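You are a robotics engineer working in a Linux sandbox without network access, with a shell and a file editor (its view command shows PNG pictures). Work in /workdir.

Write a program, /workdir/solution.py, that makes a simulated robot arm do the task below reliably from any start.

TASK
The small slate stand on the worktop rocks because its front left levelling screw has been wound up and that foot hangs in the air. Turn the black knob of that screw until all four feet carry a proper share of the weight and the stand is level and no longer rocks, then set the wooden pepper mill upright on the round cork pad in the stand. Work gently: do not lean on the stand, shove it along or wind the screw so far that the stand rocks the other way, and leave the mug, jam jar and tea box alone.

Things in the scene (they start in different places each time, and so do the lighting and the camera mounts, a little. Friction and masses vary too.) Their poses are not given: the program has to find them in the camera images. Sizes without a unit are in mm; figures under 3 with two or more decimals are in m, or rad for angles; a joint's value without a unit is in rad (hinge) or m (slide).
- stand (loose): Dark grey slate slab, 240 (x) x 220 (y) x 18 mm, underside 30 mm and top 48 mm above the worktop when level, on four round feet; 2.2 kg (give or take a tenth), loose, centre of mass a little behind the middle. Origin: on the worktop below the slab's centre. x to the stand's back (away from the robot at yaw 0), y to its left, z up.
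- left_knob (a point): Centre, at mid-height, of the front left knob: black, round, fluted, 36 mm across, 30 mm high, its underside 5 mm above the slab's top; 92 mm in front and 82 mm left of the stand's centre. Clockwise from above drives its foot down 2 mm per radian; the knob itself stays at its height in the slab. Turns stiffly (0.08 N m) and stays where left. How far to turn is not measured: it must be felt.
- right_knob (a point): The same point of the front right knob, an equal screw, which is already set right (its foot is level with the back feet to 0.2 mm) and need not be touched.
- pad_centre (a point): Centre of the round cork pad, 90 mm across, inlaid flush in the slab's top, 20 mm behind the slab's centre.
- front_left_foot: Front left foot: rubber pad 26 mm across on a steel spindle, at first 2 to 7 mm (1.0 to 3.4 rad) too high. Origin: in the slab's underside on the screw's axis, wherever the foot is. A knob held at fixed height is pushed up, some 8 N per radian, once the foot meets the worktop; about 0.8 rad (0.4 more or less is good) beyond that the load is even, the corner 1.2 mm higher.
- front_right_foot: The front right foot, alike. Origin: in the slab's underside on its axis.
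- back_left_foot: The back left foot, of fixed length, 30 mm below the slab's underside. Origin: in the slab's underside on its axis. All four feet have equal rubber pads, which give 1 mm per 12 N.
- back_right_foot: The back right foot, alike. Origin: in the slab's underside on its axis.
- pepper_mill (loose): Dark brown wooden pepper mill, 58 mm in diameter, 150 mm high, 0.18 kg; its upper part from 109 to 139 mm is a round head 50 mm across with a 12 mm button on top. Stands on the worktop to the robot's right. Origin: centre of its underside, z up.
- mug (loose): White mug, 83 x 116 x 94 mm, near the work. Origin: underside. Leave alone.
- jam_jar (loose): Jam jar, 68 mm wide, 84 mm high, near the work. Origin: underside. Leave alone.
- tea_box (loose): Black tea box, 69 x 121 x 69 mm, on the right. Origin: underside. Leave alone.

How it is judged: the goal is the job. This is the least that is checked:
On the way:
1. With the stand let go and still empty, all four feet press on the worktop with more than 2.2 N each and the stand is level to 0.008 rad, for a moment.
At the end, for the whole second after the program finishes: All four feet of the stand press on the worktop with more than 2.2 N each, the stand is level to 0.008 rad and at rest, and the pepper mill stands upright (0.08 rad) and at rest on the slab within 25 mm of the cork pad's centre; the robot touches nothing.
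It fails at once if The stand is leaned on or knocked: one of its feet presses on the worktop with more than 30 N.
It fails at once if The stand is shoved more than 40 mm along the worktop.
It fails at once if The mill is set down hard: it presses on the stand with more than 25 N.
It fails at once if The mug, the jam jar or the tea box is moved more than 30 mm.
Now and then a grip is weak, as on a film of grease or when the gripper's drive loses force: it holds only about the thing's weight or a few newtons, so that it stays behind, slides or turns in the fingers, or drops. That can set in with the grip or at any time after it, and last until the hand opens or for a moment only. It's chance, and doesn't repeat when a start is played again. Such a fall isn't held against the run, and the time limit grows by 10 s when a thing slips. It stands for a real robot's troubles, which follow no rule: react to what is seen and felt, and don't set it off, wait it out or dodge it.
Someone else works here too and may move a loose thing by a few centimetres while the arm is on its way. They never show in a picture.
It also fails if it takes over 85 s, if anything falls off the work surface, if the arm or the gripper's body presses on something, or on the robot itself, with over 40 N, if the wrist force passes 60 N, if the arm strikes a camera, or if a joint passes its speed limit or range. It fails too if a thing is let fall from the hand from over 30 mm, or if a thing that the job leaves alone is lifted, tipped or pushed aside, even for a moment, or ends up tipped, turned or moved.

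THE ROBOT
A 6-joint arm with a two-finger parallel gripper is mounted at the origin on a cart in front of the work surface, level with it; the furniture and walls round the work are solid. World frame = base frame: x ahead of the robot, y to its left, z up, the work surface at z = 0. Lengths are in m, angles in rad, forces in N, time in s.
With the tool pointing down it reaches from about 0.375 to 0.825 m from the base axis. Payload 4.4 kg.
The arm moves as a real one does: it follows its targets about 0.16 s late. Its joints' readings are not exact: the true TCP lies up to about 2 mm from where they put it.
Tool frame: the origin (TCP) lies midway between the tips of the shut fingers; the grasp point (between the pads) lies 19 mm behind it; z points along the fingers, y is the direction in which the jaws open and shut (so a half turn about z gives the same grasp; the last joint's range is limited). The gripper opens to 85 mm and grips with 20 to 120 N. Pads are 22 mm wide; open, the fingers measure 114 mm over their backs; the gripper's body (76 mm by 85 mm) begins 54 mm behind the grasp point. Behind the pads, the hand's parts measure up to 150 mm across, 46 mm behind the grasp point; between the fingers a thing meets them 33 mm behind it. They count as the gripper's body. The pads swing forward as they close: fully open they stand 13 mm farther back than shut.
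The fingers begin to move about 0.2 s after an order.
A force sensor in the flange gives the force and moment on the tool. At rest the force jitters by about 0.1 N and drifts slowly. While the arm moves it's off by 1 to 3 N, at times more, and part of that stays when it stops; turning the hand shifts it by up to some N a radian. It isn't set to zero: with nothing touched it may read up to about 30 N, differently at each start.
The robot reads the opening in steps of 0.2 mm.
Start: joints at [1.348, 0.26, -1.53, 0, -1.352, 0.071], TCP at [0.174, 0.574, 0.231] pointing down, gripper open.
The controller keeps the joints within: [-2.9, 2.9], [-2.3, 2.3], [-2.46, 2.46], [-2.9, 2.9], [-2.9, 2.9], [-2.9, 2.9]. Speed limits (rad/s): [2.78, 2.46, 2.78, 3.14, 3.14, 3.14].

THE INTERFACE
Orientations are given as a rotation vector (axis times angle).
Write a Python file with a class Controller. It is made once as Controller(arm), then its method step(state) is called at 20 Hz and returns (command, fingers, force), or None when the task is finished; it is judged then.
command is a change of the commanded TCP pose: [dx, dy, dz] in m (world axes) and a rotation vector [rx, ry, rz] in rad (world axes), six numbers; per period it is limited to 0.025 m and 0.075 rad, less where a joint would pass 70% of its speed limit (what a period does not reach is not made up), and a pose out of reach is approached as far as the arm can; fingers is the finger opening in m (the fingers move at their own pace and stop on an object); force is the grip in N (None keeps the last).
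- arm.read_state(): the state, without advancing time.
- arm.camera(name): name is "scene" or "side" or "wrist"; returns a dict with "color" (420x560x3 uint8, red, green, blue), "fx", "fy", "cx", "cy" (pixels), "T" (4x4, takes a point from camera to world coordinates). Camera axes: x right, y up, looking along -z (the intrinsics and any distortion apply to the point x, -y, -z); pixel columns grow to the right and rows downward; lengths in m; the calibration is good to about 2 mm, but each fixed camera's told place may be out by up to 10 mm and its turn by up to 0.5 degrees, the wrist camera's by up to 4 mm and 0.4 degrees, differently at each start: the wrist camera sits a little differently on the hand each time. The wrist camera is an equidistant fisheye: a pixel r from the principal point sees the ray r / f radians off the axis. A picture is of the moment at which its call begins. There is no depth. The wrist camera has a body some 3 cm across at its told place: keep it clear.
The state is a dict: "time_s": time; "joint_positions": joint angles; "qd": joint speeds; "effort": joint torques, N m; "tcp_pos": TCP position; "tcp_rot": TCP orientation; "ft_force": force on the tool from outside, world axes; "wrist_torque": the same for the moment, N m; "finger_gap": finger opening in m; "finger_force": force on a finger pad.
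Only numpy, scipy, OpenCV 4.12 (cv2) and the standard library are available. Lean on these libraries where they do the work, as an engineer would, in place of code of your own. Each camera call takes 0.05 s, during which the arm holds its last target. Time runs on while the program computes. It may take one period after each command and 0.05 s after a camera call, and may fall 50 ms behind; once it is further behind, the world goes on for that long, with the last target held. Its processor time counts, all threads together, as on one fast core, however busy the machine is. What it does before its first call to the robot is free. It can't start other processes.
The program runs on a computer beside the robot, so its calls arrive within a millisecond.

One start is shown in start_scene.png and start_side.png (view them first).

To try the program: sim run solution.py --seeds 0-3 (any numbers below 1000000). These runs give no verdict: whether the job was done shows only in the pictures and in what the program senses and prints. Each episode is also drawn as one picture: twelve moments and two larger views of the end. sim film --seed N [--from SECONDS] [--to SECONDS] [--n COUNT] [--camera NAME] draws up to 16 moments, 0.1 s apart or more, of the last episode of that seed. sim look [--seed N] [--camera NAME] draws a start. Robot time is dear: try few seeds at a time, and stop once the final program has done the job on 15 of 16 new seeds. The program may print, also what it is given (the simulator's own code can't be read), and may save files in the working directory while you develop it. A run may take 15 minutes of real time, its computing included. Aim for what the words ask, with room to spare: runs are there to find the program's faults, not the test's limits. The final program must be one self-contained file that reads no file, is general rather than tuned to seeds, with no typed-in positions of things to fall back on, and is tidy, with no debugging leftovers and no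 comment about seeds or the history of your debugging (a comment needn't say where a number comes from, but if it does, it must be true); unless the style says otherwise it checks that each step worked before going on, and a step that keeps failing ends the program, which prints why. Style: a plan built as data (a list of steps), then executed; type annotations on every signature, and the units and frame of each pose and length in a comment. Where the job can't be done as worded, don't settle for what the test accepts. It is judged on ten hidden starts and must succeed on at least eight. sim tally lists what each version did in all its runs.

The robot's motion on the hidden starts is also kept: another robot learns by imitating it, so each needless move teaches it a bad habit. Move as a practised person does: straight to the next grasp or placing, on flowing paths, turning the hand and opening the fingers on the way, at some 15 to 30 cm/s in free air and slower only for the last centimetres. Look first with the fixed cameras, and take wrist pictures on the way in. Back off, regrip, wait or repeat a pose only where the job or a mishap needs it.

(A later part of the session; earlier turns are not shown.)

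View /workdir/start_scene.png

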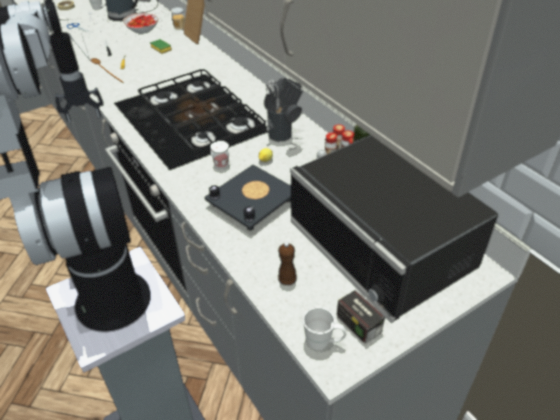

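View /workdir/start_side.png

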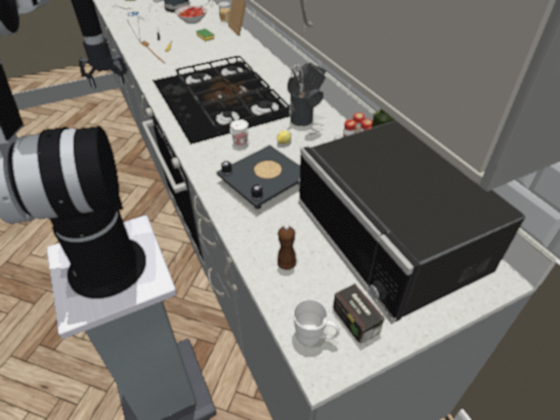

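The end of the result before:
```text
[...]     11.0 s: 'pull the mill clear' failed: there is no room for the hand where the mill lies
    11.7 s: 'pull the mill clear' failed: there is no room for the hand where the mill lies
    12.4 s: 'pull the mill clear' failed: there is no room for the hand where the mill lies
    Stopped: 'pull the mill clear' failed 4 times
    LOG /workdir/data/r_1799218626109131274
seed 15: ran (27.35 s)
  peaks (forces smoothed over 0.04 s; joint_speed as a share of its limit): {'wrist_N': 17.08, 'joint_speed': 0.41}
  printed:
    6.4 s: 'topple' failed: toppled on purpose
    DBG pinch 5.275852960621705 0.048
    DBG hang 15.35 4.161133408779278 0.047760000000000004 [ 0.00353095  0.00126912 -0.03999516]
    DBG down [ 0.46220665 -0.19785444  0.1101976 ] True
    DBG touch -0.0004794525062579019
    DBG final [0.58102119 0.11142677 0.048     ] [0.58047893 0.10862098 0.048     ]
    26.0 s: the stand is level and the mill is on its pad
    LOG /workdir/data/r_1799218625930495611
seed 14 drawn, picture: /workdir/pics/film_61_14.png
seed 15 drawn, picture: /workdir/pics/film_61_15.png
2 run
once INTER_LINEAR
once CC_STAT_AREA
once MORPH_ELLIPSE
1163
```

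```bash
cd /workdir && sim run solution.py --seeds 100-103 | tee data/final_100.txt
```

```text
seed 100: ran (19.6 s)
  peaks (forces smoothed over 0.04 s; joint_speed as a share of its limit): {'wrist_N': 17.03, 'joint_speed': 0.36}
  printed:
    8.2 s: turned the knob 2.96 rad, 0.82 rad past the foot's first touch
    18.2 s: the stand is level and the mill is on its pad
seed 101: ran (18.85 s)
  peaks (forces smoothed over 0.04 s; joint_speed as a share of its limit): {'wrist_N': 18.02, 'joint_speed': 0.34}
  printed:
    8.0 s: turned the knob 2.72 rad, 0.80 rad past the foot's first touch
    17.5 s: the stand is level and the mill is on its pad
seed 102: ran (17.9 s)
  peaks (forces smoothed over 0.04 s; joint_speed as a share of its limit): {'wrist_N': 19.79, 'joint_speed': 0.38}; upsets: ['pepper_mill was moved 26 mm at 9.7 s']
  printed:
    6.7 s: turned the knob 1.78 rad, 0.80 rad past the foot's first touch
    16.6 s: the stand is level and the mill is on its pad
seed 103: ran (19.15 s)
  peaks (forces smoothed over 0.04 s; joint_speed as a share of its limit): {'wrist_N': 16.84, 'joint_speed': 0.42}; upsets: ['pepper_mill was moved 18 mm at 10.8 s']
  printed:
    8.5 s: turned the knob 3.33 rad, 0.79 rad past the foot's first touch
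    17.8 s: the stand is level and the mill is on its pad
seed 100 drawn, picture: /workdir/pics/film_65_100.png
seed 101 drawn, picture: /workdir/pics/film_65_101.png
seed 102 drawn, picture: /workdir/pics/film_65_102.png
seed 103 drawn, picture: /workdir/pics/film_65_103.png
4 run
```

```bash
cd /workdir && cat > dev/ends.py <<'E'
import sys,re,cv2,numpy as np
rows=[]
for f in re.findall(r'picture: (\S+)',open(sys.argv[1]).read()):
    im=cv2.imread(f); b=im[675:]
    w=cv2.resize(b[130:400,120:520],None,fx=1.7,fy=1.7,interpolation=cv2.INTER_CUBIC); w=(255*(w/255.)**0.7).astype(np.uint8)
    s=cv2.resize(b[70:340,740:940],None,fx=1.7,fy=1.7,interpolation=cv2.INTER_CUBIC)
    t=np.hstack([w,s]); cv2.putText(t,f.split('_')[-1][:-4],(5,25),0,0.9,(0,255,255),2); rows.append(t)
while len(rows)%2: rows.append(rows[0]*0)
cv2.imwrite('pics/ends.png',np.vstack([np.hstack(rows[i:i+2]) for i in range(0,len(rows),2)]))
E
python3 dev/ends.py data/final_100.txt
```

View /workdir/pics/ends.png

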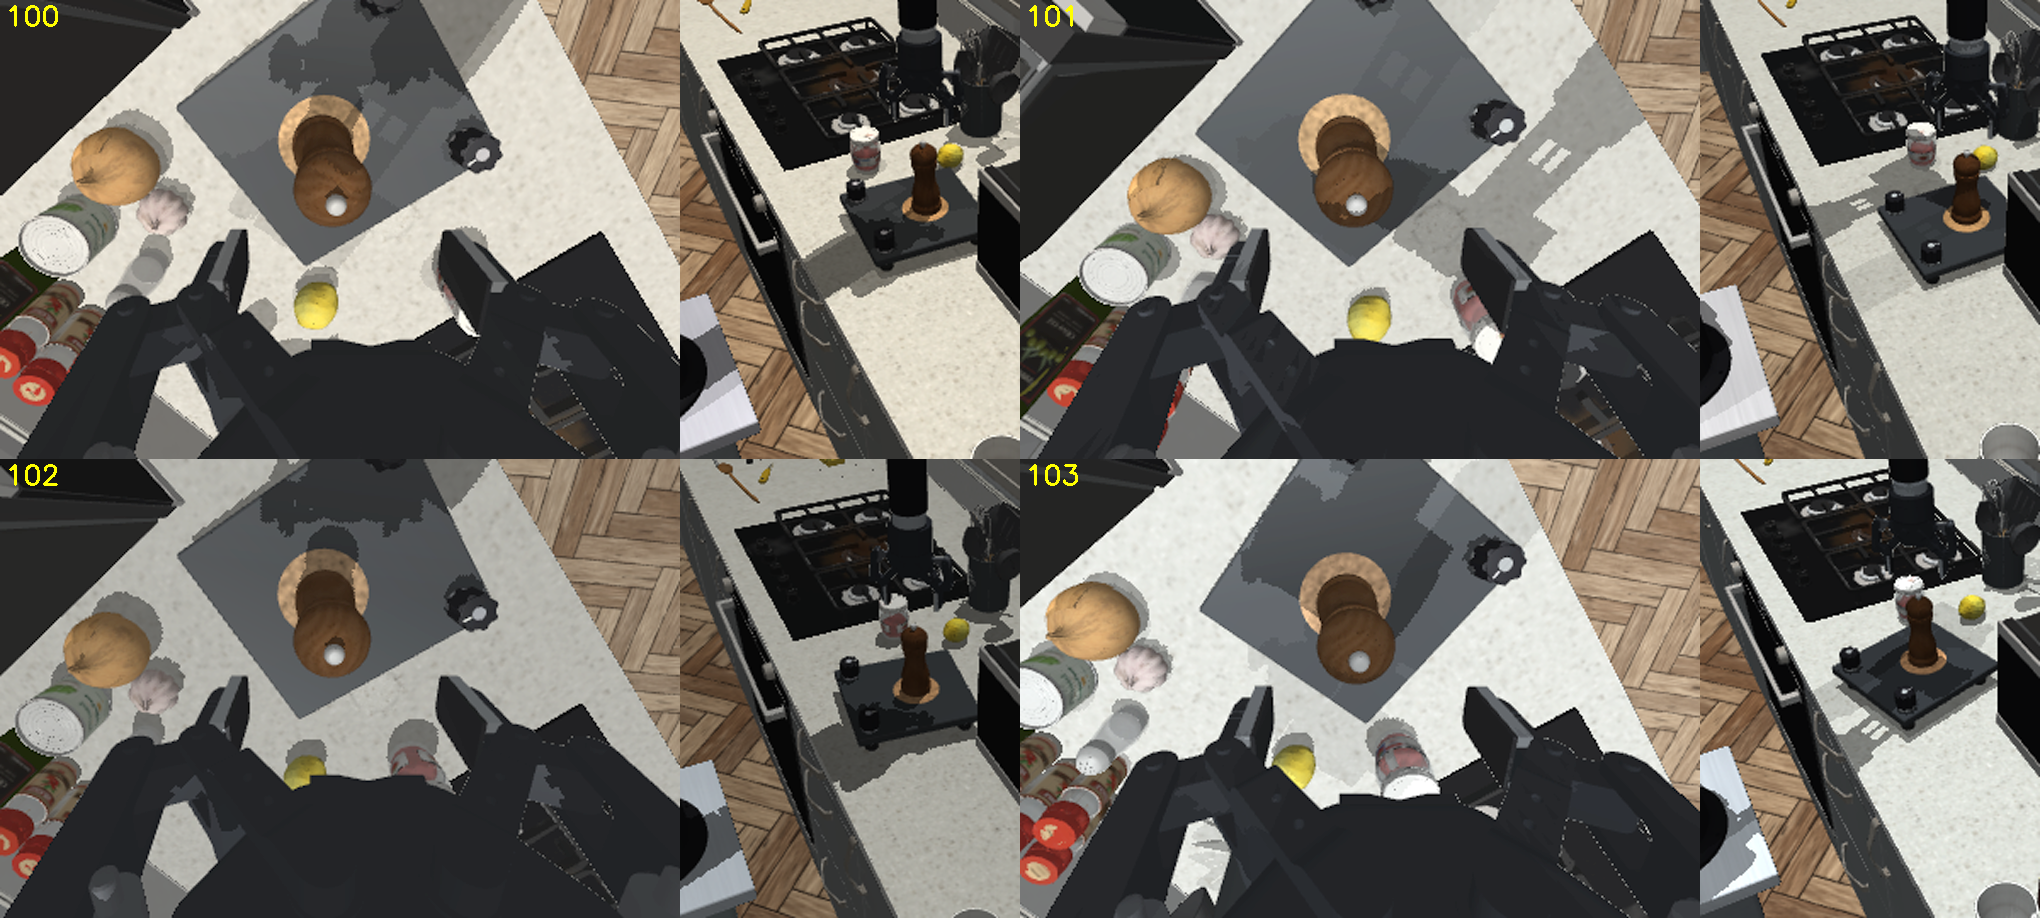

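```bash
cd /workdir && sed -i 's/b\[130:400,120:520\],None,fx=1.7,fy=1.7/b[90:320,200:470],None,fx=2,fy=2/; s/b\[70:340,740:940\],None,fx=1.7,fy=1.7/b[90:435,720:1020],(400,460)/' dev/ends.py; sim run solution.py --seeds 104-109 | tee data/final_104.txt; python3 dev/ends.py data/final_104.txt
```

View /workdir/pics/ends.png

```text
seed 104: ran (18.85 s)
  peaks (forces smoothed over 0.04 s; joint_speed as a share of its limit): {'wrist_N': 19.03, 'joint_speed': 0.36}
  printed:
    7.6 s: turned the knob 2.50 rad, 0.84 rad past the foot's first touch
    17.5 s: the stand is level and the mill is on its pad
seed 105: ran (18.95 s)
  peaks (forces smoothed over 0.04 s; joint_speed as a share of its limit): {'wrist_N': 14.09, 'joint_speed': 0.37}; upsets: ['pepper_mill was moved 29 mm at 10.5 s']
  printed:
    7.2 s: turned the knob 2.22 rad, 0.81 rad past the foot's first touch
    17.6 s: the stand is level and the mill is on its pad
seed 106: ran (19.35 s)
  peaks (forces smoothed over 0.04 s; joint_speed as a share of its limit): {'wrist_N': 17.1, 'joint_speed': 0.39}
  printed:
    8.0 s: turned the knob 2.86 rad, 0.79 rad past the foot's first touch
    18.0 s: the stand is level and the mill is on its pad
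seed 107: ran (17.85 s)
  peaks (forces smoothed over 0.04 s; joint_speed as a share of its limit): {'wrist_N': 20.85, 'joint_speed': 0.36}
  printed:
    7.2 s: turned the knob 2.13 rad, 0.81 rad past the foot's first touch
    16.5 s: the stand is level and the mill is on its pad
seed 108: ran (19.05 s)
  peaks (forces smoothed over 0.04 s; joint_speed as a share of its limit): {'wrist_N': 17.53, 'joint_speed': 0.36}; upsets: ['pepper_mill was moved 27 mm at 10.5 s']
  printed:
    7.8 s: turned the knob 2.62 rad, 0.85 rad past the foot's first touch
    17.7 s: the stand is level and the mill is on its pad
seed 109: ran (18.25 s)
  peaks (forces smoothed over 0.04 s; joint_speed as a share of its limit): {'wrist_N': 15.63, 'joint_speed': 0.4}
  printed:
    6.8 s: turned the knob 1.95 rad, 0.81 rad past the foot's first touch
    16.9 s: the stand is level and the mill is on its pad
seed 104 drawn, picture: /workdir/pics/film_71_104.png
seed 105 drawn, picture: /workdir/pics/film_71_105.png
seed 106 drawn, picture: /workdir/pics/film_71_106.png
seed 107 drawn, picture: /workdir/pics/film_71_107.png
seed 108 drawn, picture: /workdir/pics/film_71_108.png
seed 109 drawn, picture: /workdir/pics/film_71_109.png
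6 run
```

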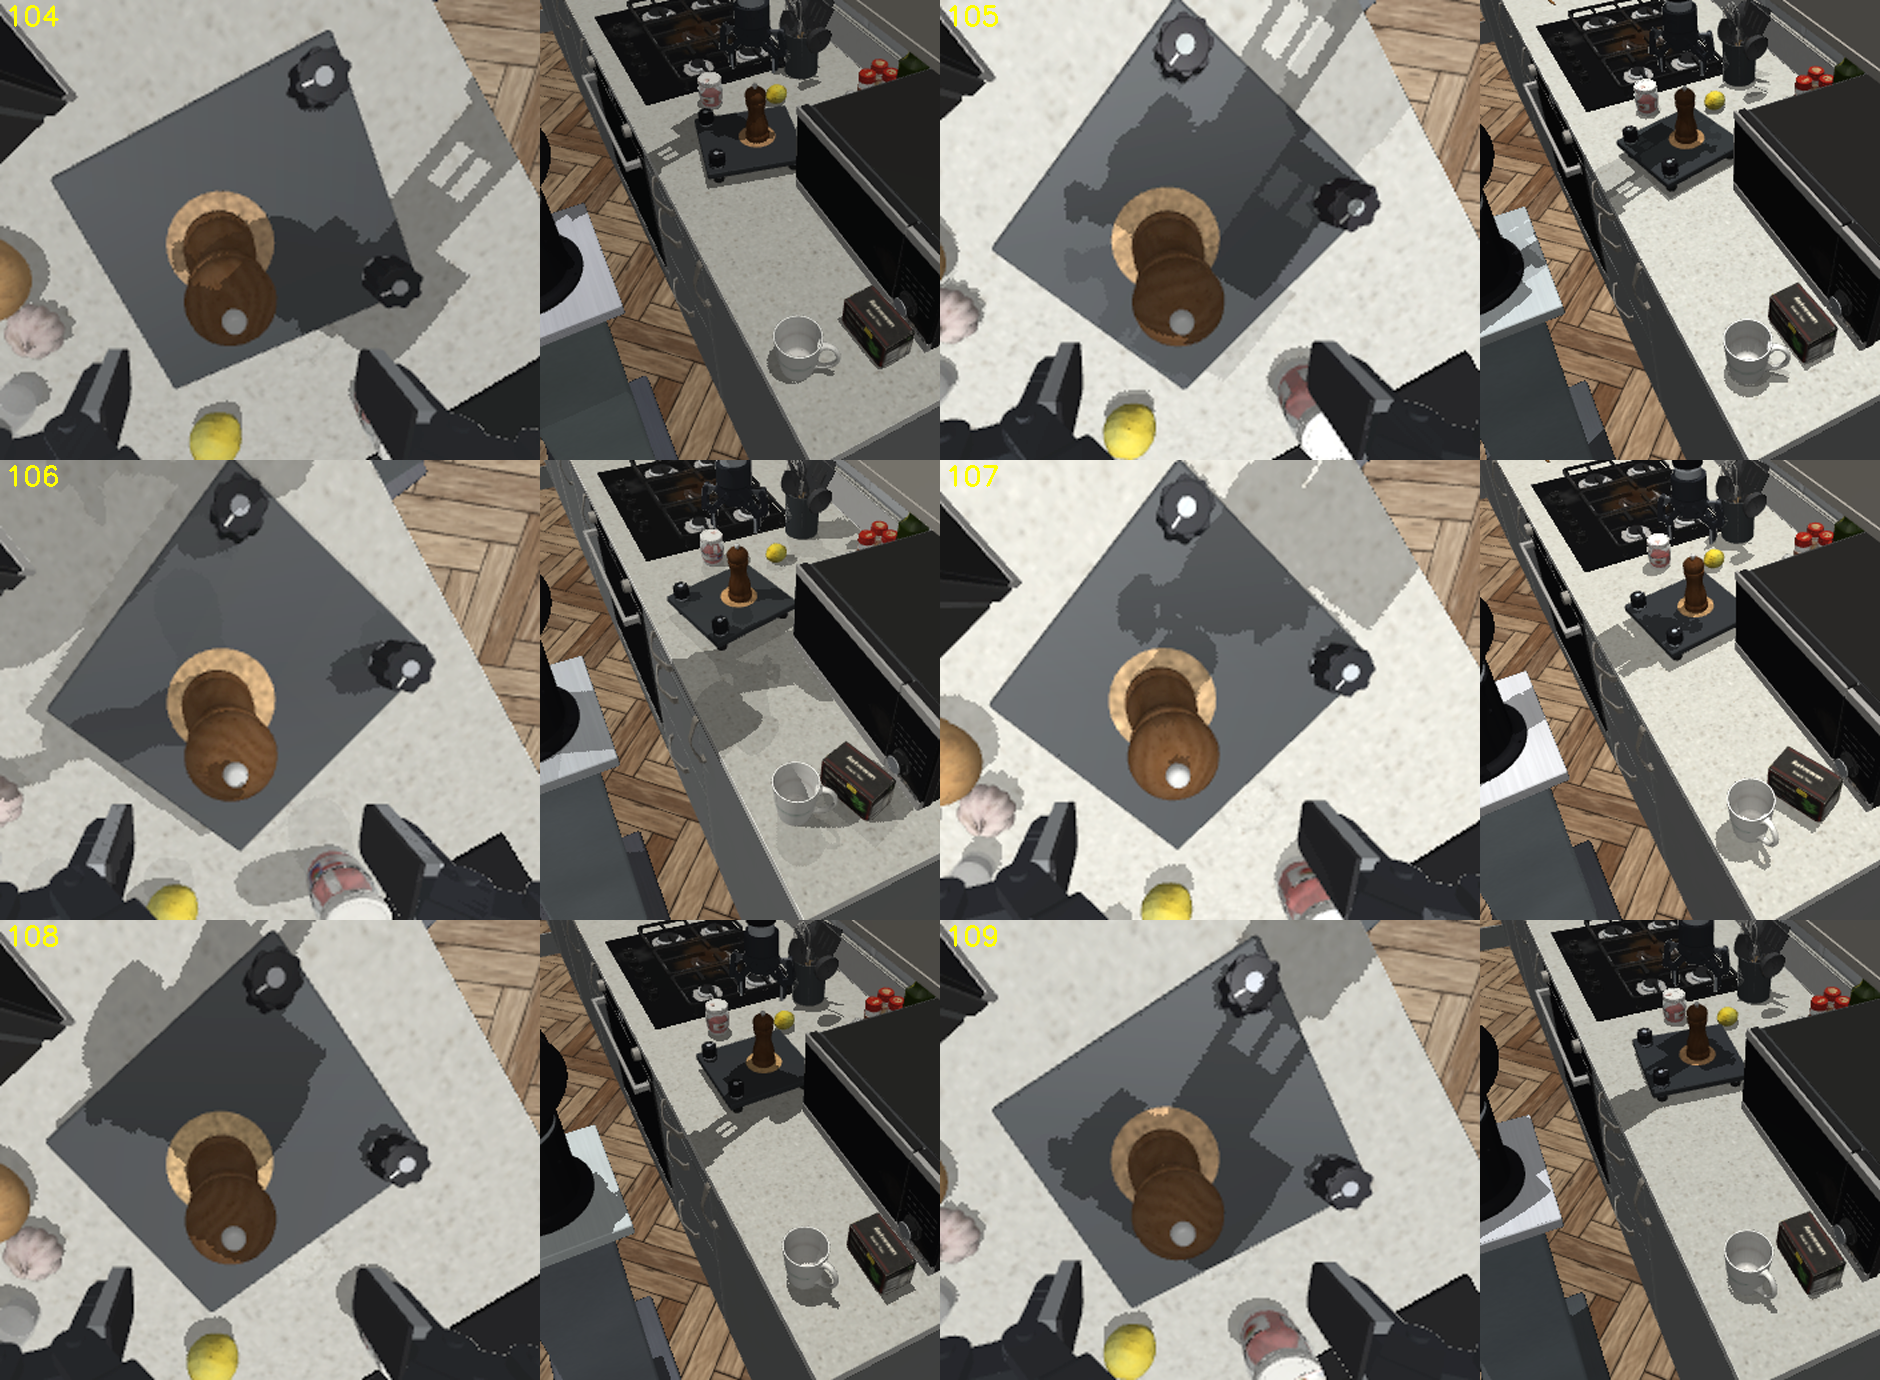

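```bash
cd /workdir && sim run solution.py --seeds 110-115 | tee data/final_110.txt; python3 dev/ends.py data/final_110.txt
```

View /workdir/pics/ends.png

```bash
cd /workdir && sed -n '/^# -* the job/,/# Mishaps with the mill/p' solution.py; grep -nE "open\(['\"]|seed|DBG|pickle" solution.py
```

```text
seed 110: ran (21.65 s)
  peaks (forces smoothed over 0.04 s; joint_speed as a share of its limit): {'wrist_N': 21.36, 'joint_speed': 0.35}
  printed:
    5.8 s: turned the knob 1.07 rad, 0.77 rad past the foot's first touch
    11.6 s: 'set the mill on the pad' failed: the mill slips in the fingers
    20.3 s: the stand is level and the mill is on its pad
seed 111: ran (17.3 s)
  peaks (forces smoothed over 0.04 s; joint_speed as a share of its limit): {'wrist_N': 17.01, 'joint_speed': 0.4}
  printed:
    6.5 s: turned the knob 1.49 rad, 0.78 rad past the foot's first touch
    15.9 s: the stand is level and the mill is on its pad
seed 112: ran (18.75 s)
  peaks (forces smoothed over 0.04 s; joint_speed as a share of its limit): {'wrist_N': 16.33, 'joint_speed': 0.33}
  printed:
    7.9 s: turned the knob 2.64 rad, 0.85 rad past the foot's first touch
    17.4 s: the stand is level and the mill is on its pad
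seed 113: ran (18.45 s)
  peaks (forces smoothed over 0.04 s; joint_speed as a share of its limit): {'wrist_N': 16.51, 'joint_speed': 0.38}
  printed:
    7.3 s: turned the knob 2.27 rad, 0.81 rad past the foot's first touch
    17.1 s: the stand is level and the mill is on its pad
seed 114: ran (17.7 s)
  peaks (forces smoothed over 0.04 s; joint_speed as a share of its limit): {'wrist_N': 16.02, 'joint_speed': 0.39}
  printed:
    6.4 s: turned the knob 1.57 rad, 0.75 rad past the foot's first touch
    16.4 s: the stand is level and the mill is on its pad
seed 115: ran (18.3 s)
  peaks (forces smoothed over 0.04 s; joint_speed as a share of its limit): {'wrist_N': 16.15, 'joint_speed': 0.36}
  printed:
    6.5 s: turned the knob 1.66 rad, 0.79 rad past the foot's first touch
    16.9 s: the stand is level and the mill is on its pad
seed 110 drawn, picture: /workdir/pics/film_77_110.png
seed 111 drawn, picture: /workdir/pics/film_77_111.png
seed 112 drawn, picture: /workdir/pics/film_77_112.png
seed 113 drawn, picture: /workdir/pics/film_77_113.png
seed 114 drawn, picture: /workdir/pics/film_77_114.png
seed 115 drawn, picture: /workdir/pics/film_77_115.png
6 run
```

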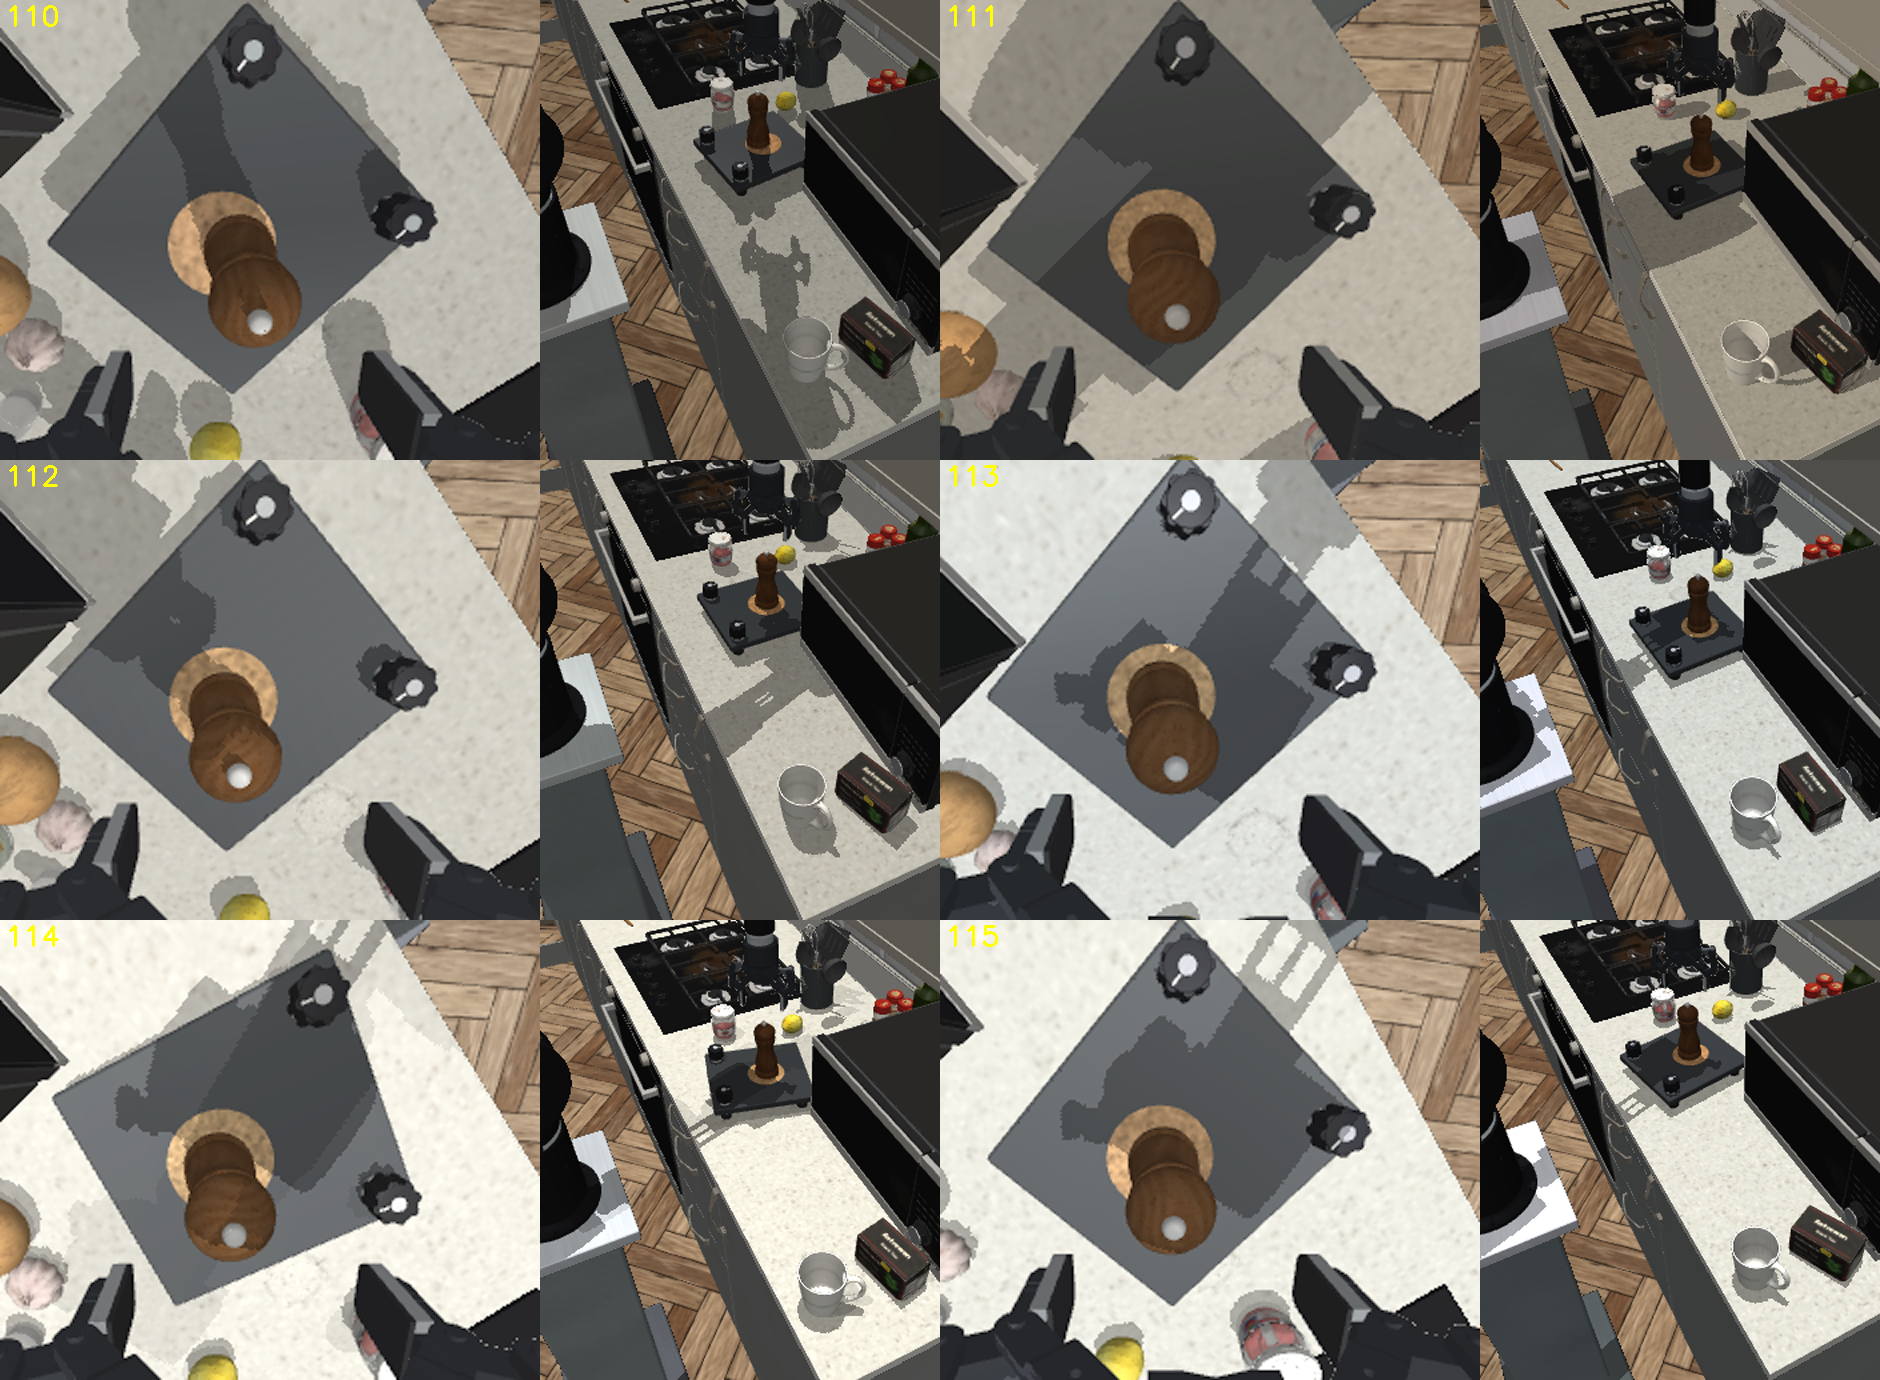

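```text
# ---------------------------------------------------------------- the job

KNOB_GRIP_HEIGHT = 0.066  # m, TCP
MILL_GRIP_HEIGHT = HEAD_HEIGHT - GRASP_DEPTH  # m, TCP above the mill's underside
KNOB_OPENING, LYING_OPENING = 0.056, 0.072  # m
KNOB_YAW = 1.7  # rad from the bearing: leaves the wrist room for the whole winding in one grip
MILL_YAW = -2.5  # rad from the bearing: camera and fingers away from what stands at the back
WRIST_END = 2.7  # rad
WINDING_RATE = 0.8  # rad/s
CLEAR_TURN = 0.35  # rad short of first touch: a new grip does not press the foot down that far
LANDED_LOAD = 3.0  # N on the foot that the sensor's noise does not reach
LOOKING_HEIGHT = 0.27  # m, TCP: above everything on the worktop
OVERRUN = 0.005  # m that a set-down may go on past the expected touch
PINCH = 5.0  # N on a pad: holds the mill's head but lets it swivel
TRIES = 4


@dataclass(frozen=True)
class Step:
    """One step of the plan. If act fails, recover runs and the plan goes on at resume."""
    name: str
    act: Callable[[], Action]
    recover: Callable[[], Action]
    resume: str
    needed: Callable[[], bool] = lambda: True


@dataclass(frozen=True)
class KnobHold:
    """How the knob sits in the fingers."""
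    hub: Array  # m, tool frame
    pointer: float  # rad from the tool's x, about its z


@dataclass
class MillHold:
    """How the mill sits in the fingers."""
    button: Array  # m, tool frame: where the button appeared when it was gripped
    gap: float  # m, when it was gripped
    hang: float  # m from the TCP down to its underside, when it was gripped
    slide: float = 0.0  # m that it has slid down since
    unseen: int = 0  # pictures in a row that did not show the button


class Controller:
    def __init__(self, arm: Any) -> None:
        self.hand = Hand(arm)
        self.pad = np.zeros(3)  # m, centre of the cork pad
        self.stand_yaw = 0.0  # rad
        self.mill = MillPose(np.zeros(3), UP)
        self.hold: MillHold | None = None
        self.knob: KnobHold | None = None
        self.hanging_direction: float | None = None  # rad from x: a pointer at which the foot is clear
        self.empty_worktop: View | None = None  # a picture from before the arm came in
        self.ungripped: list[State] = []  # the moments before the fingers met the knob
        self.plan = [
            Step("survey", self.survey, self.pause, "survey"),
            Step("grip the knob", self.grip_knob, self.back_off_knob, "grip the knob"),
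            Step("wind the foot back up", self.unwind_screw, self.release_knob, "grip the knob",
                 needed=lambda: self.hanging_direction is not None),
            Step("level the stand", self.wind_screw, self.release_knob, "grip the knob"),
            Step("release the knob", self.release_knob, self.pause, "release the knob"),
            Step("pull the mill clear", self.pull_mill_clear, self.retrieve_mill, "pull the mill clear",
                 needed=lambda: not self.mill.upright and not self.hand_fits(HEAD_HEIGHT)),
            Step("stand the mill up", self.stand_mill_up, self.retrieve_mill, "pull the mill clear",
                 needed=lambda: not self.mill.upright),
            Step("grip the mill", self.grip_mill, self.retrieve_mill, "pull the mill clear",
                 needed=lambda: not self.mill_on_pad()),
            Step("set the mill on the pad", self.place_mill, self.retrieve_mill, "pull the mill clear",
                 needed=lambda: self.hold is not None),
            Step("withdraw and check", self.withdraw, self.retrieve_mill, "pull the mill clear"),
        ]
        self.program = self.execute()

    def step(self, state: State) -> Command | None:
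        self.hand.update(state)
        try:
            next(self.program)
        except StopIteration:
            return None
        return self.hand.command()

    def execute(self) -> Action:
        names = [step.name for step in self.plan]
        failures: Counter[str] = Counter()
        index = 0
        while index < len(self.plan):
            step = self.plan[index]
            try:
                if step.needed():
                    yield from step.act()
                index += 1
            except StepFailed as reason:
                print(f"{self.hand.now:.1f} s: '{step.name}' failed: {reason}")
                failures[step.name] += 1
                try:
                    yield from step.recover()
                except StepFailed as further:
                    print(f"Stopped: could not recover, {further}")
                    return
                if failures[step.name] >= TRIES:
                    print(f"Stopped: '{step.name}' failed {TRIES} times")
                    return
                index = names.index(step.resume)
        print(f"{self.hand.now:.1f} s: the stand is level and the mill is on its pad")

    def pause(self) -> Action:
        yield from self.hand.wait(0.3)

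    # The stand

    @property
    def hub(self) -> Array:
        """Centre (m) of the top of the left knob."""
        return self.pad + Rotation.from_euler("z", self.stand_yaw).apply(LEFT_HUB - PAD_CENTRE)

    def locate_stand(self, views: Sequence[View]) -> None:
        found = [stand for stand in map(find_stand, views) if stand is not None]
        if not found:
            raise StepFailed("the fixed cameras do not show the stand")
        self.pad, self.stand_yaw = (np.mean(values, axis=0) for values in zip(*found))

    def survey(self) -> Action:
        self.hand.calibrate_camera()
        views = [self.hand.look("scene"), self.hand.look("side")]
        self.locate_stand(views)
        found = [mill.base for _, mill in (find_mill(view, 0.0) for view in views) if mill is not None]
        if not found:
            raise StepFailed("the fixed cameras do not show the mill")
        self.mill, self.empty_worktop = MillPose(np.mean(found, axis=0), UP), views[-1]
        yield

    def grip_knob(self) -> Action:
        hand, last_seen = self.hand, -np.inf

        def watch(left: float) -> Array | None:
            nonlocal last_seen
            if left < 0.2 and hand.look_due(0.15):
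                hub = find_hub(hand.look(), self.hub, 0.06)
                if hub is not None:
                    self.pad, last_seen = self.pad + hub - self.hub, hand.now
            return np.r_[self.hub[:2], KNOB_GRIP_HEIGHT] if hand.now - last_seen < 0.4 else None

        hand.opening = KNOB_OPENING
        goal = np.r_[self.hub[:2], KNOB_GRIP_HEIGHT]
        outward = Rotation.from_euler("z", self.stand_yaw).apply(OUTWARD)
        lean = ROCK_ANGLE * np.cross(UP, outward)
        yaw = bearing(goal) + KNOB_YAW
        if self.hanging_direction is not None:  # a second grip turns back only for the room it needs
            yaw = max(hand.target[3], bearing(goal) - WRIST_END + 1.5)
        yield from hand.reach(goal, yaw, 0.16, 0.03, watch, lean[:2])
        hand.opening = KNOB_WIDTH + 0.008
        yield from hand.wait(1.0, hand.settled)
        yield from hand.close(KNOB_WIDTH, "knob")
        self.ungripped = [state for state in hand.history[-8:] if state["finger_force"] < 0.5][-3:]
        yield
        self.knob = self.knob_in_hand()
        if self.knob is None:
            raise StepFailed("the knob is not seen between the fingers")
        yield

    def back_off_knob(self) -> Action:
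        yield from self.release_knob()
        yield from self.hand.rise_to(0.14)
        self.locate_stand([self.hand.look("scene"), self.hand.look("side")])

    def knob_in_hand(self) -> KnobHold | None:
        hand, view = self.hand, self.hand.look()
        hub = find_hub(view, hand.position + (LEFT_HUB[2] - KNOB_GRIP_HEIGHT) * UP, 0.006)
        angle = None if hub is None else pointer_angle(view, hub)
        if angle is None:
            return None
        return KnobHold(hand.in_tool_frame(hub), bearing(hand.rotation.inv().apply(heading(angle))))

    def pointer_direction(self) -> float:
        """Where (rad, from x) the gripped knob points."""
        return bearing(self.hand.rotation.apply(heading(self.knob.pointer)))

    def watch_knob(self) -> bool:
        """Fail if the knob slips. True if a new picture has shown it firm in the fingers."""
        seen = self.knob_in_hand() if self.hand.look_due(0.3) else None
        slid = seen is not None and (abs(wrapped(seen.pointer - self.knob.pointer)) > 0.08
                                     or np.linalg.norm(seen.hub - self.knob.hub) > 0.0012)
        if slid or not self.hand.gripping():
            raise StepFailed("the knob slips in the fingers")
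        return seen is not None

    def unwind_screw(self) -> Action:
        """After a new grip, turn back until the foot is sure to hang, so that its landing can be felt."""
        hand = self.hand
        goal = hand.target[3] + max(wrapped(self.hanging_direction - self.pointer_direction()), 0.0)
        while abs(wrapped(bearing(hand.rotation.apply([1, 0, 0])) - goal)) > 0.02:
            self.watch_knob()
            hand.target[3] = min(hand.target[3] + WINDING_RATE * hand.dt, goal)
            yield

    def wind_screw(self) -> Action:
        """Turn clockwise until the foot is felt to land, then on until it carries its share."""
        hand = self.hand
        gauge = FootGauge(hand.history[:3], self.ungripped, hand.history[-2:], self.stand_yaw)
        start_angle, start_yaw = hand.wrist_angle, hand.target[3]
        touches: list[float] = []  # estimates of the turn (rad) at which the foot first touched
        turned = sent = rate = 0.0  # rad clockwise since the grip, measured and commanded; rad/s
        stop = room = WRIST_END - start_angle
        while not -0.005 < sent - stop < 0.1 or abs(turned - sent) > 0.04:
            firm = self.watch_knob()
            advance = hand.wrist_angle - start_angle - turned
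            turned += advance
            loads, past = np.transpose([gauge.foot(state) for state in hand.history[-3:]])
            if firm:
                self.hanging_direction = self.pointer_direction() + past[-1] + CLEAR_TURN
            if loads.min() > LANDED_LOAD:
                touches.append(turned - past[-1])
            else:
                touches.clear()
                gauge.drift += np.clip(loads[-1], -1.5 * abs(advance), 1.5 * abs(advance))
            stop = min(np.median(touches) + EVEN_TURN, room) if touches else room

            if sent < stop:
                rate = min(WINDING_RATE, rate + 3 * hand.dt, np.sqrt(6 * (stop - sent)))
                sent = min(sent + rate * hand.dt, stop)
            elif sent > stop + 0.1:
                rate, sent = 0.0, sent - 0.5 * WINDING_RATE * hand.dt
            hand.target[3] = start_yaw - sent
            yield

        felt = float(np.mean([gauge.foot(state)[1] for state in hand.history[-3:]]))
        if not touches or stop == room:
            raise StepFailed("the wrist is at the end of its range")
        if abs(felt - EVEN_TURN) > 0.3:
            raise StepFailed(f"the foot feels {felt:.2f} rad past its first touch, not {EVEN_TURN}")
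        print(f"{hand.now:.1f} s: turned the knob {turned:.2f} rad, {felt:.2f} rad past the foot's first touch")

    def release_knob(self) -> Action:
        yield from self.hand.open(KNOB_OPENING + 0.006)

    # The mill

    def outside_slab(self, point: Array) -> float:
        """How far (m) a point lies outside the slab's outline; negative within it."""
        local = Rotation.from_euler("z", -self.stand_yaw).apply(point - self.pad) + PAD_CENTRE
        return float(np.max(np.abs(local[:2]) - SLAB_HALF))

    def floor_under(self, point: Array) -> float:
        return SLAB_TOP if self.outside_slab(point) < 0 else 0.0

    def mill_on_pad(self) -> bool:
        return self.mill.upright and np.linalg.norm(self.mill.base - self.pad) < PAD_RADIUS - MILL_RADIUS

    def see_standing_mill(self, view: View, base: Array, within: float) -> bool:
        """Look for the mill standing within (m) of base (m), and note where it is."""
        button = find_button(view, base + BUTTON_HEIGHT * UP, within)
        if button is not None:
            self.mill = MillPose(button - BUTTON_HEIGHT * UP, UP)
        return button is not None

    def grip_mill(self) -> Action:
        hand, last_seen = self.hand, -np.inf

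        def watch(left: float) -> Array | None:
            nonlocal last_seen
            if left < 0.4:
                hand.opening = FULLY_OPEN
            if left < 0.22 and hand.look_due(0.15) and self.see_standing_mill(hand.look(), self.mill.base, 0.06):
                last_seen = hand.now
            return self.mill.at(MILL_GRIP_HEIGHT) if hand.now - last_seen < 0.4 else None

        goal = self.mill.at(MILL_GRIP_HEIGHT)
        yield from hand.reach(goal, bearing(goal) + MILL_YAW, goal[2] + 0.115, 0.055, watch)
        yield from hand.close(HEAD_WIDTH, "mill")
        button = self.button_in_hand(hand.look())
        if button is None:
            raise StepFailed("the mill's button is not seen between the fingers")
        self.hold = MillHold(button, hand.gap, hand.position[2] - self.mill.base[2])

    def button_in_hand(self, view: View) -> Array | None:
        """Where (m, tool frame) the gripped mill's button appears."""
        button = find_button(view, self.hand.position + (BUTTON_HEIGHT - MILL_GRIP_HEIGHT) * UP, 0.02)
        return None if button is None else self.hand.in_tool_frame(button)

    def watch_hold(self) -> View | None:
        """If a picture is due, take it and note how far the mill has slid."""
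        if not self.hand.look_due(0.2):
            return None
        view = self.hand.look()
        button = self.button_in_hand(view)
        self.hold.unseen = self.hold.unseen + 1 if button is None else 0
        if button is not None:
            eye = self.hand.in_tool_frame(view.eye) - button
            self.hold.slide = float(np.linalg.norm(button - self.hold.button) * abs(eye[2] / eye[0]))
        return view

    def mill_lost(self) -> bool:
        slack = self.hand.state["finger_force"] < 0.3
        return slack or self.hand.gap < self.hold.gap - 0.006 or self.hold.unseen >= 3

    def lower_mill(self, corners: Sequence[Array], spot: Array, watch: Callable[[float], Array | None],
                   braking: float) -> Generator[None, None, bool]:
        """Carry the mill past corners (m) and down until it is felt to stand on spot (m), if it is.

        watch and braking are as for Hand.glide, but watch answers with the spot.
        """
        hand, hold = self.hand, self.hold
        touch_force = np.inf  # N upward that count as the touch

        def hand_goal(place: Array) -> Array:
            return place + (hold.hang + (hold.slide if hold.slide > 0.002 else 0) - OVERRUN) * UP

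        def follow(left: float) -> Array | None:
            nonlocal touch_force
            if left < OVERRUN + 0.008 and touch_force >= KNOCK:
                touch_force = min(hand.upward_force(8), 1.0) + 3.5
            elif left < 0.06:
                touch_force = min(touch_force, KNOCK)
            place = watch(left)
            return None if place is None else hand_goal(place)

        def touched() -> bool:
            return hand.upward_force() > touch_force

        yield from hand.glide([*corners, hand_goal(spot)], bearing(spot) + MILL_YAW, watch=follow,
                              entry=OVERRUN + 0.01, until=lambda: touched() or self.mill_lost(),
                              end_speed=0.005, creep=OVERRUN + 0.002, braking=braking)
        if touched() or self.mill_lost():
            hand.target[2] = hand.position[2] + 0.5 * abs(hand.position[2] - hand.target[2])  # brakes the arm
        return touched()

    def place_mill(self) -> Action:
        hand, hold, seen_pad = self.hand, self.hold, False

        def watch(left: float) -> Array | None:
            nonlocal seen_pad
            if hand.position[2] > start[2] + 0.002:  # squeezing presses down, so only once it is lifted
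                hand.grip = FIRM_GRIP
            view = self.watch_hold()
            if hold.slide > 0.007 or abs(hand.gap - hold.gap) > 0.003 or not hand.gripping():
                raise StepFailed("the mill slips in the fingers")
            if view is not None and left < 0.12:
                pad = find_pad(view, self.pad, 0.06, MillPose(hand.position - hold.hang * UP, UP))
                if pad is not None:
                    self.pad, seen_pad = pad, True
            return self.pad if seen_pad else None

        # Over the knobs, and in from the side of the stand before going towards its back.
        start, over = hand.target[:3].copy(), hold.hang + LEFT_HUB[2] + 0.025
        corners = [start + 0.005 * UP, np.r_[start[:2], over - 0.015], np.r_[self.pad[:2], over - 0.01]]
        if self.outside_slab(start) > 0.02:
            beside = self.pad[1] + np.clip(start[1] - self.pad[1], -0.1, 0.1)
            corners.insert(2, np.array([self.pad[0] - 0.07, beside, over]))
        if not (yield from self.lower_mill(corners, self.pad, watch, braking=4.0)):
            raise StepFailed("the mill has fallen" if self.mill_lost() else "the mill was not felt to touch the pad")
        self.hold, self.mill = None, MillPose(np.r_[hand.position[:2], SLAB_TOP], UP)

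    def withdraw(self) -> Action:
        hand = self.hand
        yield from hand.open(FULLY_OPEN)
        yield from hand.rise_to(SLAB_TOP + BUTTON_HEIGHT + 0.03)
        view = hand.look()
        if not self.see_standing_mill(view, self.mill.base, 0.02):
            raise StepFailed("the mill does not stand where it was set")
        pad = find_pad(view, self.pad, 0.06, self.mill)
        self.pad = self.pad if pad is None else pad
        if not self.mill_on_pad():
            raise StepFailed("the mill is not wholly on the pad")

    # Mishaps with the mill
```

```bash
cd /workdir && sim film --seed 110 --from 10.8 --to 20.3 --n 16 --camera wrist; python3 - <<'E'
import glob,pickle,numpy as np
from scipy.spatial.transform import Rotation as R
out=[]
for f in sorted(glob.glob('/workdir/data/r_*.log'))[-45:]:
    try: L=pickle.load(open(f,'rb'))
    except Exception: continue
    e=[]
    for a,s in zip(L,L[8:]):
        if s['tcp_pos'][2]<0.07 and s['tcp_pos'][1]>0.1 and abs(a['target'][3]-s['target'][3])<0.002:
            x=R.from_rotvec(s['tcp_rot']).apply([1,0,0]); e.append((np.arctan2(x[1],x[0])-s['target'][3]+np.pi)%(2*np.pi)-np.pi)
    if e: out.append(np.median(e))
print(np.round(out,4))
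E
sim tally | tail -15
```

```text
picture: /workdir/pics/part_8_110.png
[ 0.0005  0.0005  0.0003  0.0001  0.0004  0.0009  0.0008 -0.0002 -0.0001
  0.0001  0.0008 -0.      0.     -0.0001 -0.0001 -0.      0.0008 -0.
 -0.      0.0004 -0.0001  0.001  -0.0001  0.0006  0.0006 -0.     -0.
  0.0005  0.0005  0.0001  0.0003  0.0005 -0.0001  0.0001  0.0004]
versions 1-7: 25 runs
version 8, dev/run.py: 1 runs, on seeds 9; peak wrist force 17 N, highest fall 0 mm, largest shift of a thing to be left alone 0 mm
version 9, dev/run.py: 3 runs, on seeds 10-12; peak wrist force 27 N, highest fall 53 mm, largest shift of a thing to be left alone 2 mm
version 10, dev/run.py: 2 runs, on seeds 13-14; peak wrist force 61 N, highest fall 0 mm, largest shift of a thing to be left alone 0 mm
version 11, dev/run.py: 8 runs, on seeds 20-27; peak wrist force 40 N, highest fall 0 mm, largest shift of a thing to be left alone 2 mm
version 12, dev/run.py: 4 runs, on seeds 20-23; peak wrist force 33 N, highest fall 0 mm, largest shift of a thing to be left alone 1 mm
version 13, dev/run.py: 4 runs, on seeds 23-26; peak wrist force 26 N, highest fall 0 mm, largest shift of a thing to be left alone 0 mm
version 14, dev/run.py: 3 runs, on seeds 10-12; peak wrist force 62 N, highest fall 14 mm, largest shift of a thing to be left alone 1 mm
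version 15, dev/run.py: 3 runs, on seeds 10-12; peak wrist force 65 N, highest fall 12 mm, largest shift of a thing to be left alone 0 mm
version 16, dev/run.py: 3 runs, on seeds 12-14; peak wrist force 20 N, highest fall 403 mm, largest shift of a thing to be left alone 0 mm
version 17, dev/run.py: 3 runs, on seeds 13-15; peak wrist force 94 N, highest fall 0 mm, largest shift of a thing to be left alone 0 mm
version 18, dev/run.py: 2 runs, on seeds 14-15; peak wrist force 17 N, highest fall 0 mm, largest shift of a thing to be left alone 0 mm
version 19, solution.py as it stands: 16 runs, on seeds 100-115; peak wrist force 21 N, highest fall 0 mm, largest shift of a thing to be left alone 0 mm
```

View /workdir/pics/part_8_110.png

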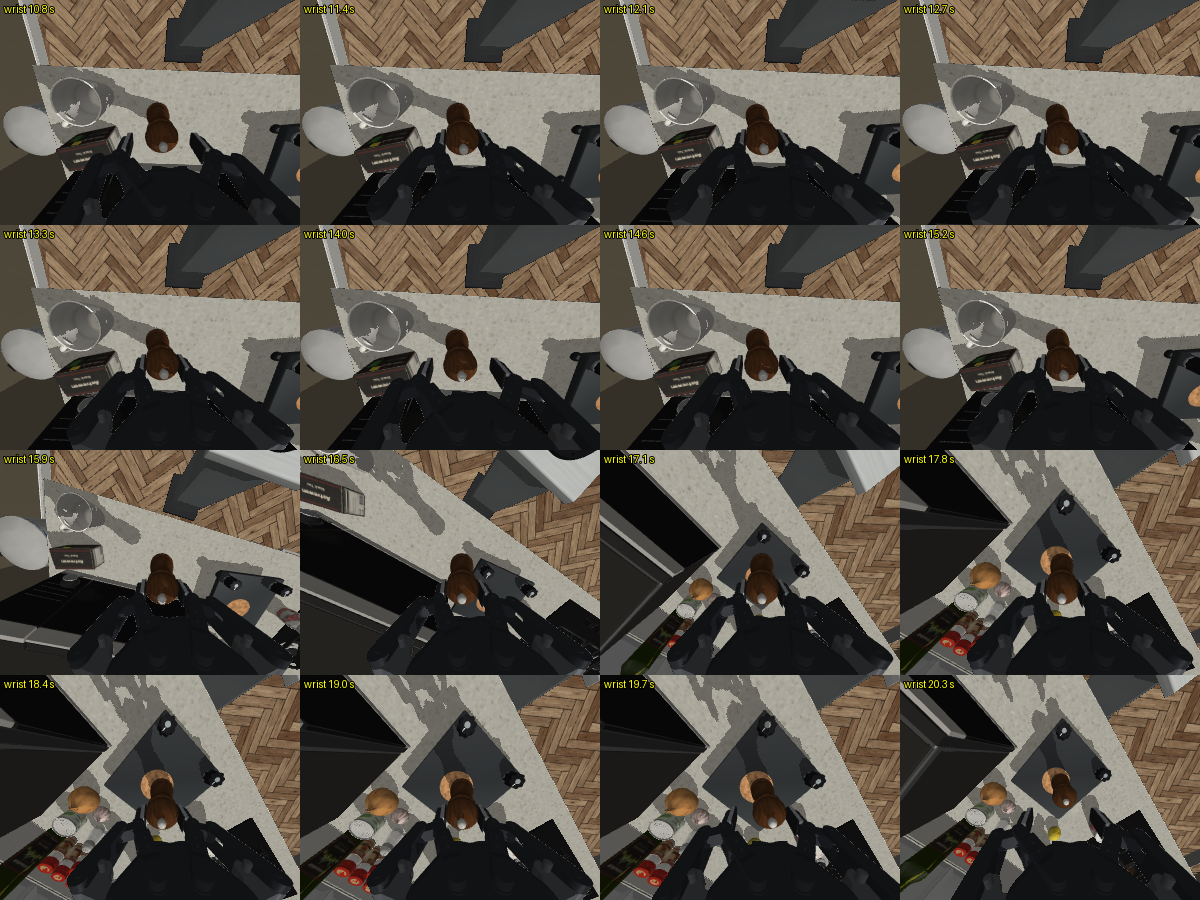

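```bash
cd /workdir && cp solution.py data/tested.py && sed -i 's/# m, TCP: above everything on the worktop/# m, TCP, to look for a dropped mill/' solution.py dev/part2.py && diff data/tested.py solution.py; python3 -c "
import ast;print('same code:',ast.dump(ast.parse(open('data/tested.py').read()))==ast.dump(ast.parse(open('solution.py').read())))"; sim tally | tail -3
```

```text
672c672
< LOOKING_HEIGHT = 0.27  # m, TCP: above everything on the worktop
---
> LOOKING_HEIGHT = 0.27  # m, TCP, to look for a dropped mill
same code: True
version 18, dev/run.py: 2 runs, on seeds 14-15; peak wrist force 17 N, highest fall 0 mm, largest shift of a thing to be left alone 0 mm
version 19, solution.py: 16 runs, on seeds 100-115; peak wrist force 21 N, highest fall 0 mm, largest shift of a thing to be left alone 0 mm
The program as it stands hasn't run.
```

```bash
cd /workdir && sim run solution.py --seeds 116-117 | tee data/final_116.txt; python3 dev/ends.py data/final_116.txt; sim tally | tail -2
```

View /workdir/pics/ends.png

```text
seed 116: ran (21.6 s)
  peaks (forces smoothed over 0.04 s; joint_speed as a share of its limit): {'wrist_N': 20.35, 'joint_speed': 0.4}
  printed:
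    7.0 s: turned the knob 2.14 rad, 0.81 rad past the foot's first touch
    12.1 s: 'set the mill on the pad' failed: the mill slips in the fingers
    20.2 s: the stand is level and the mill is on its pad
seed 117: ran (17.95 s)
  peaks (forces smoothed over 0.04 s; joint_speed as a share of its limit): {'wrist_N': 16.25, 'joint_speed': 0.34}; upsets: ['pepper_mill was moved 29 mm at 9.9 s']
  printed:
    7.8 s: turned the knob 2.52 rad, 0.80 rad past the foot's first touch
    16.6 s: the stand is level and the mill is on its pad
seed 116 drawn, picture: /workdir/pics/film_79_116.png
seed 117 drawn, picture: /workdir/pics/film_79_117.png
2 run
version 19, solution.py: 16 runs, on seeds 100-115; peak wrist force 21 N, highest fall 0 mm, largest shift of a thing to be left alone 0 mm
version 20, solution.py as it stands: 2 runs, on seeds 116-117; peak wrist force 20 N, highest fall 0 mm, largest shift of a thing to be left alone 0 mm
```

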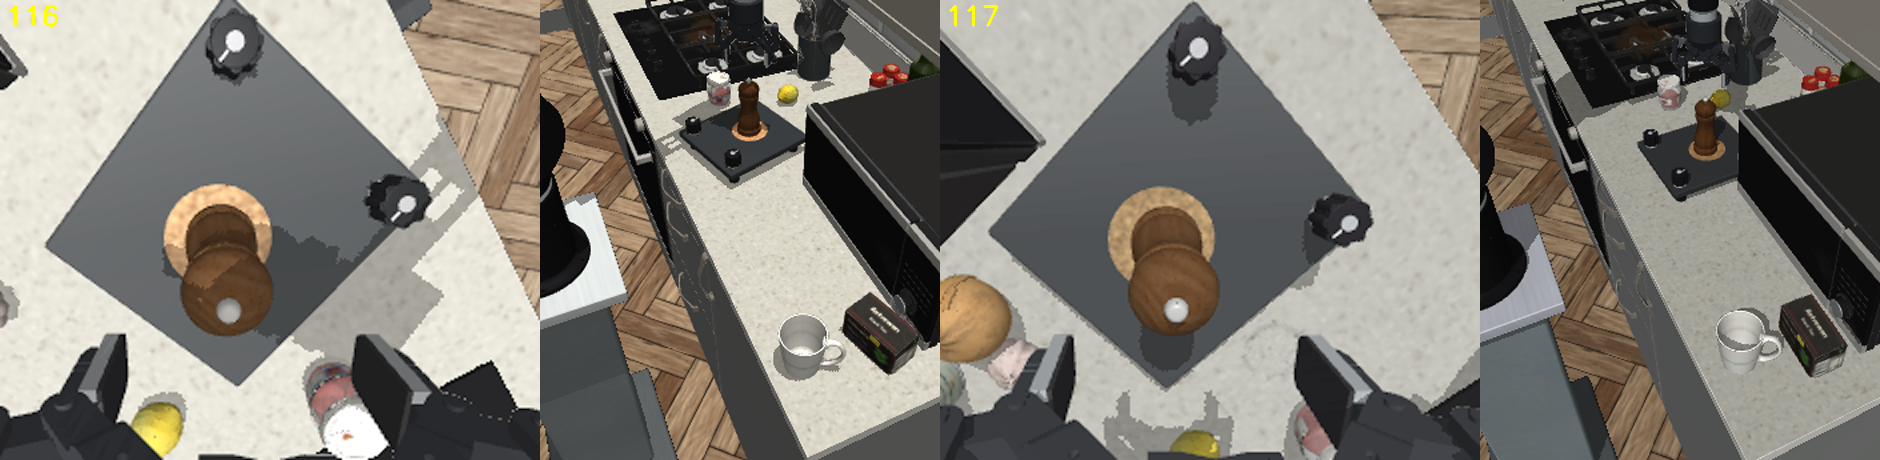

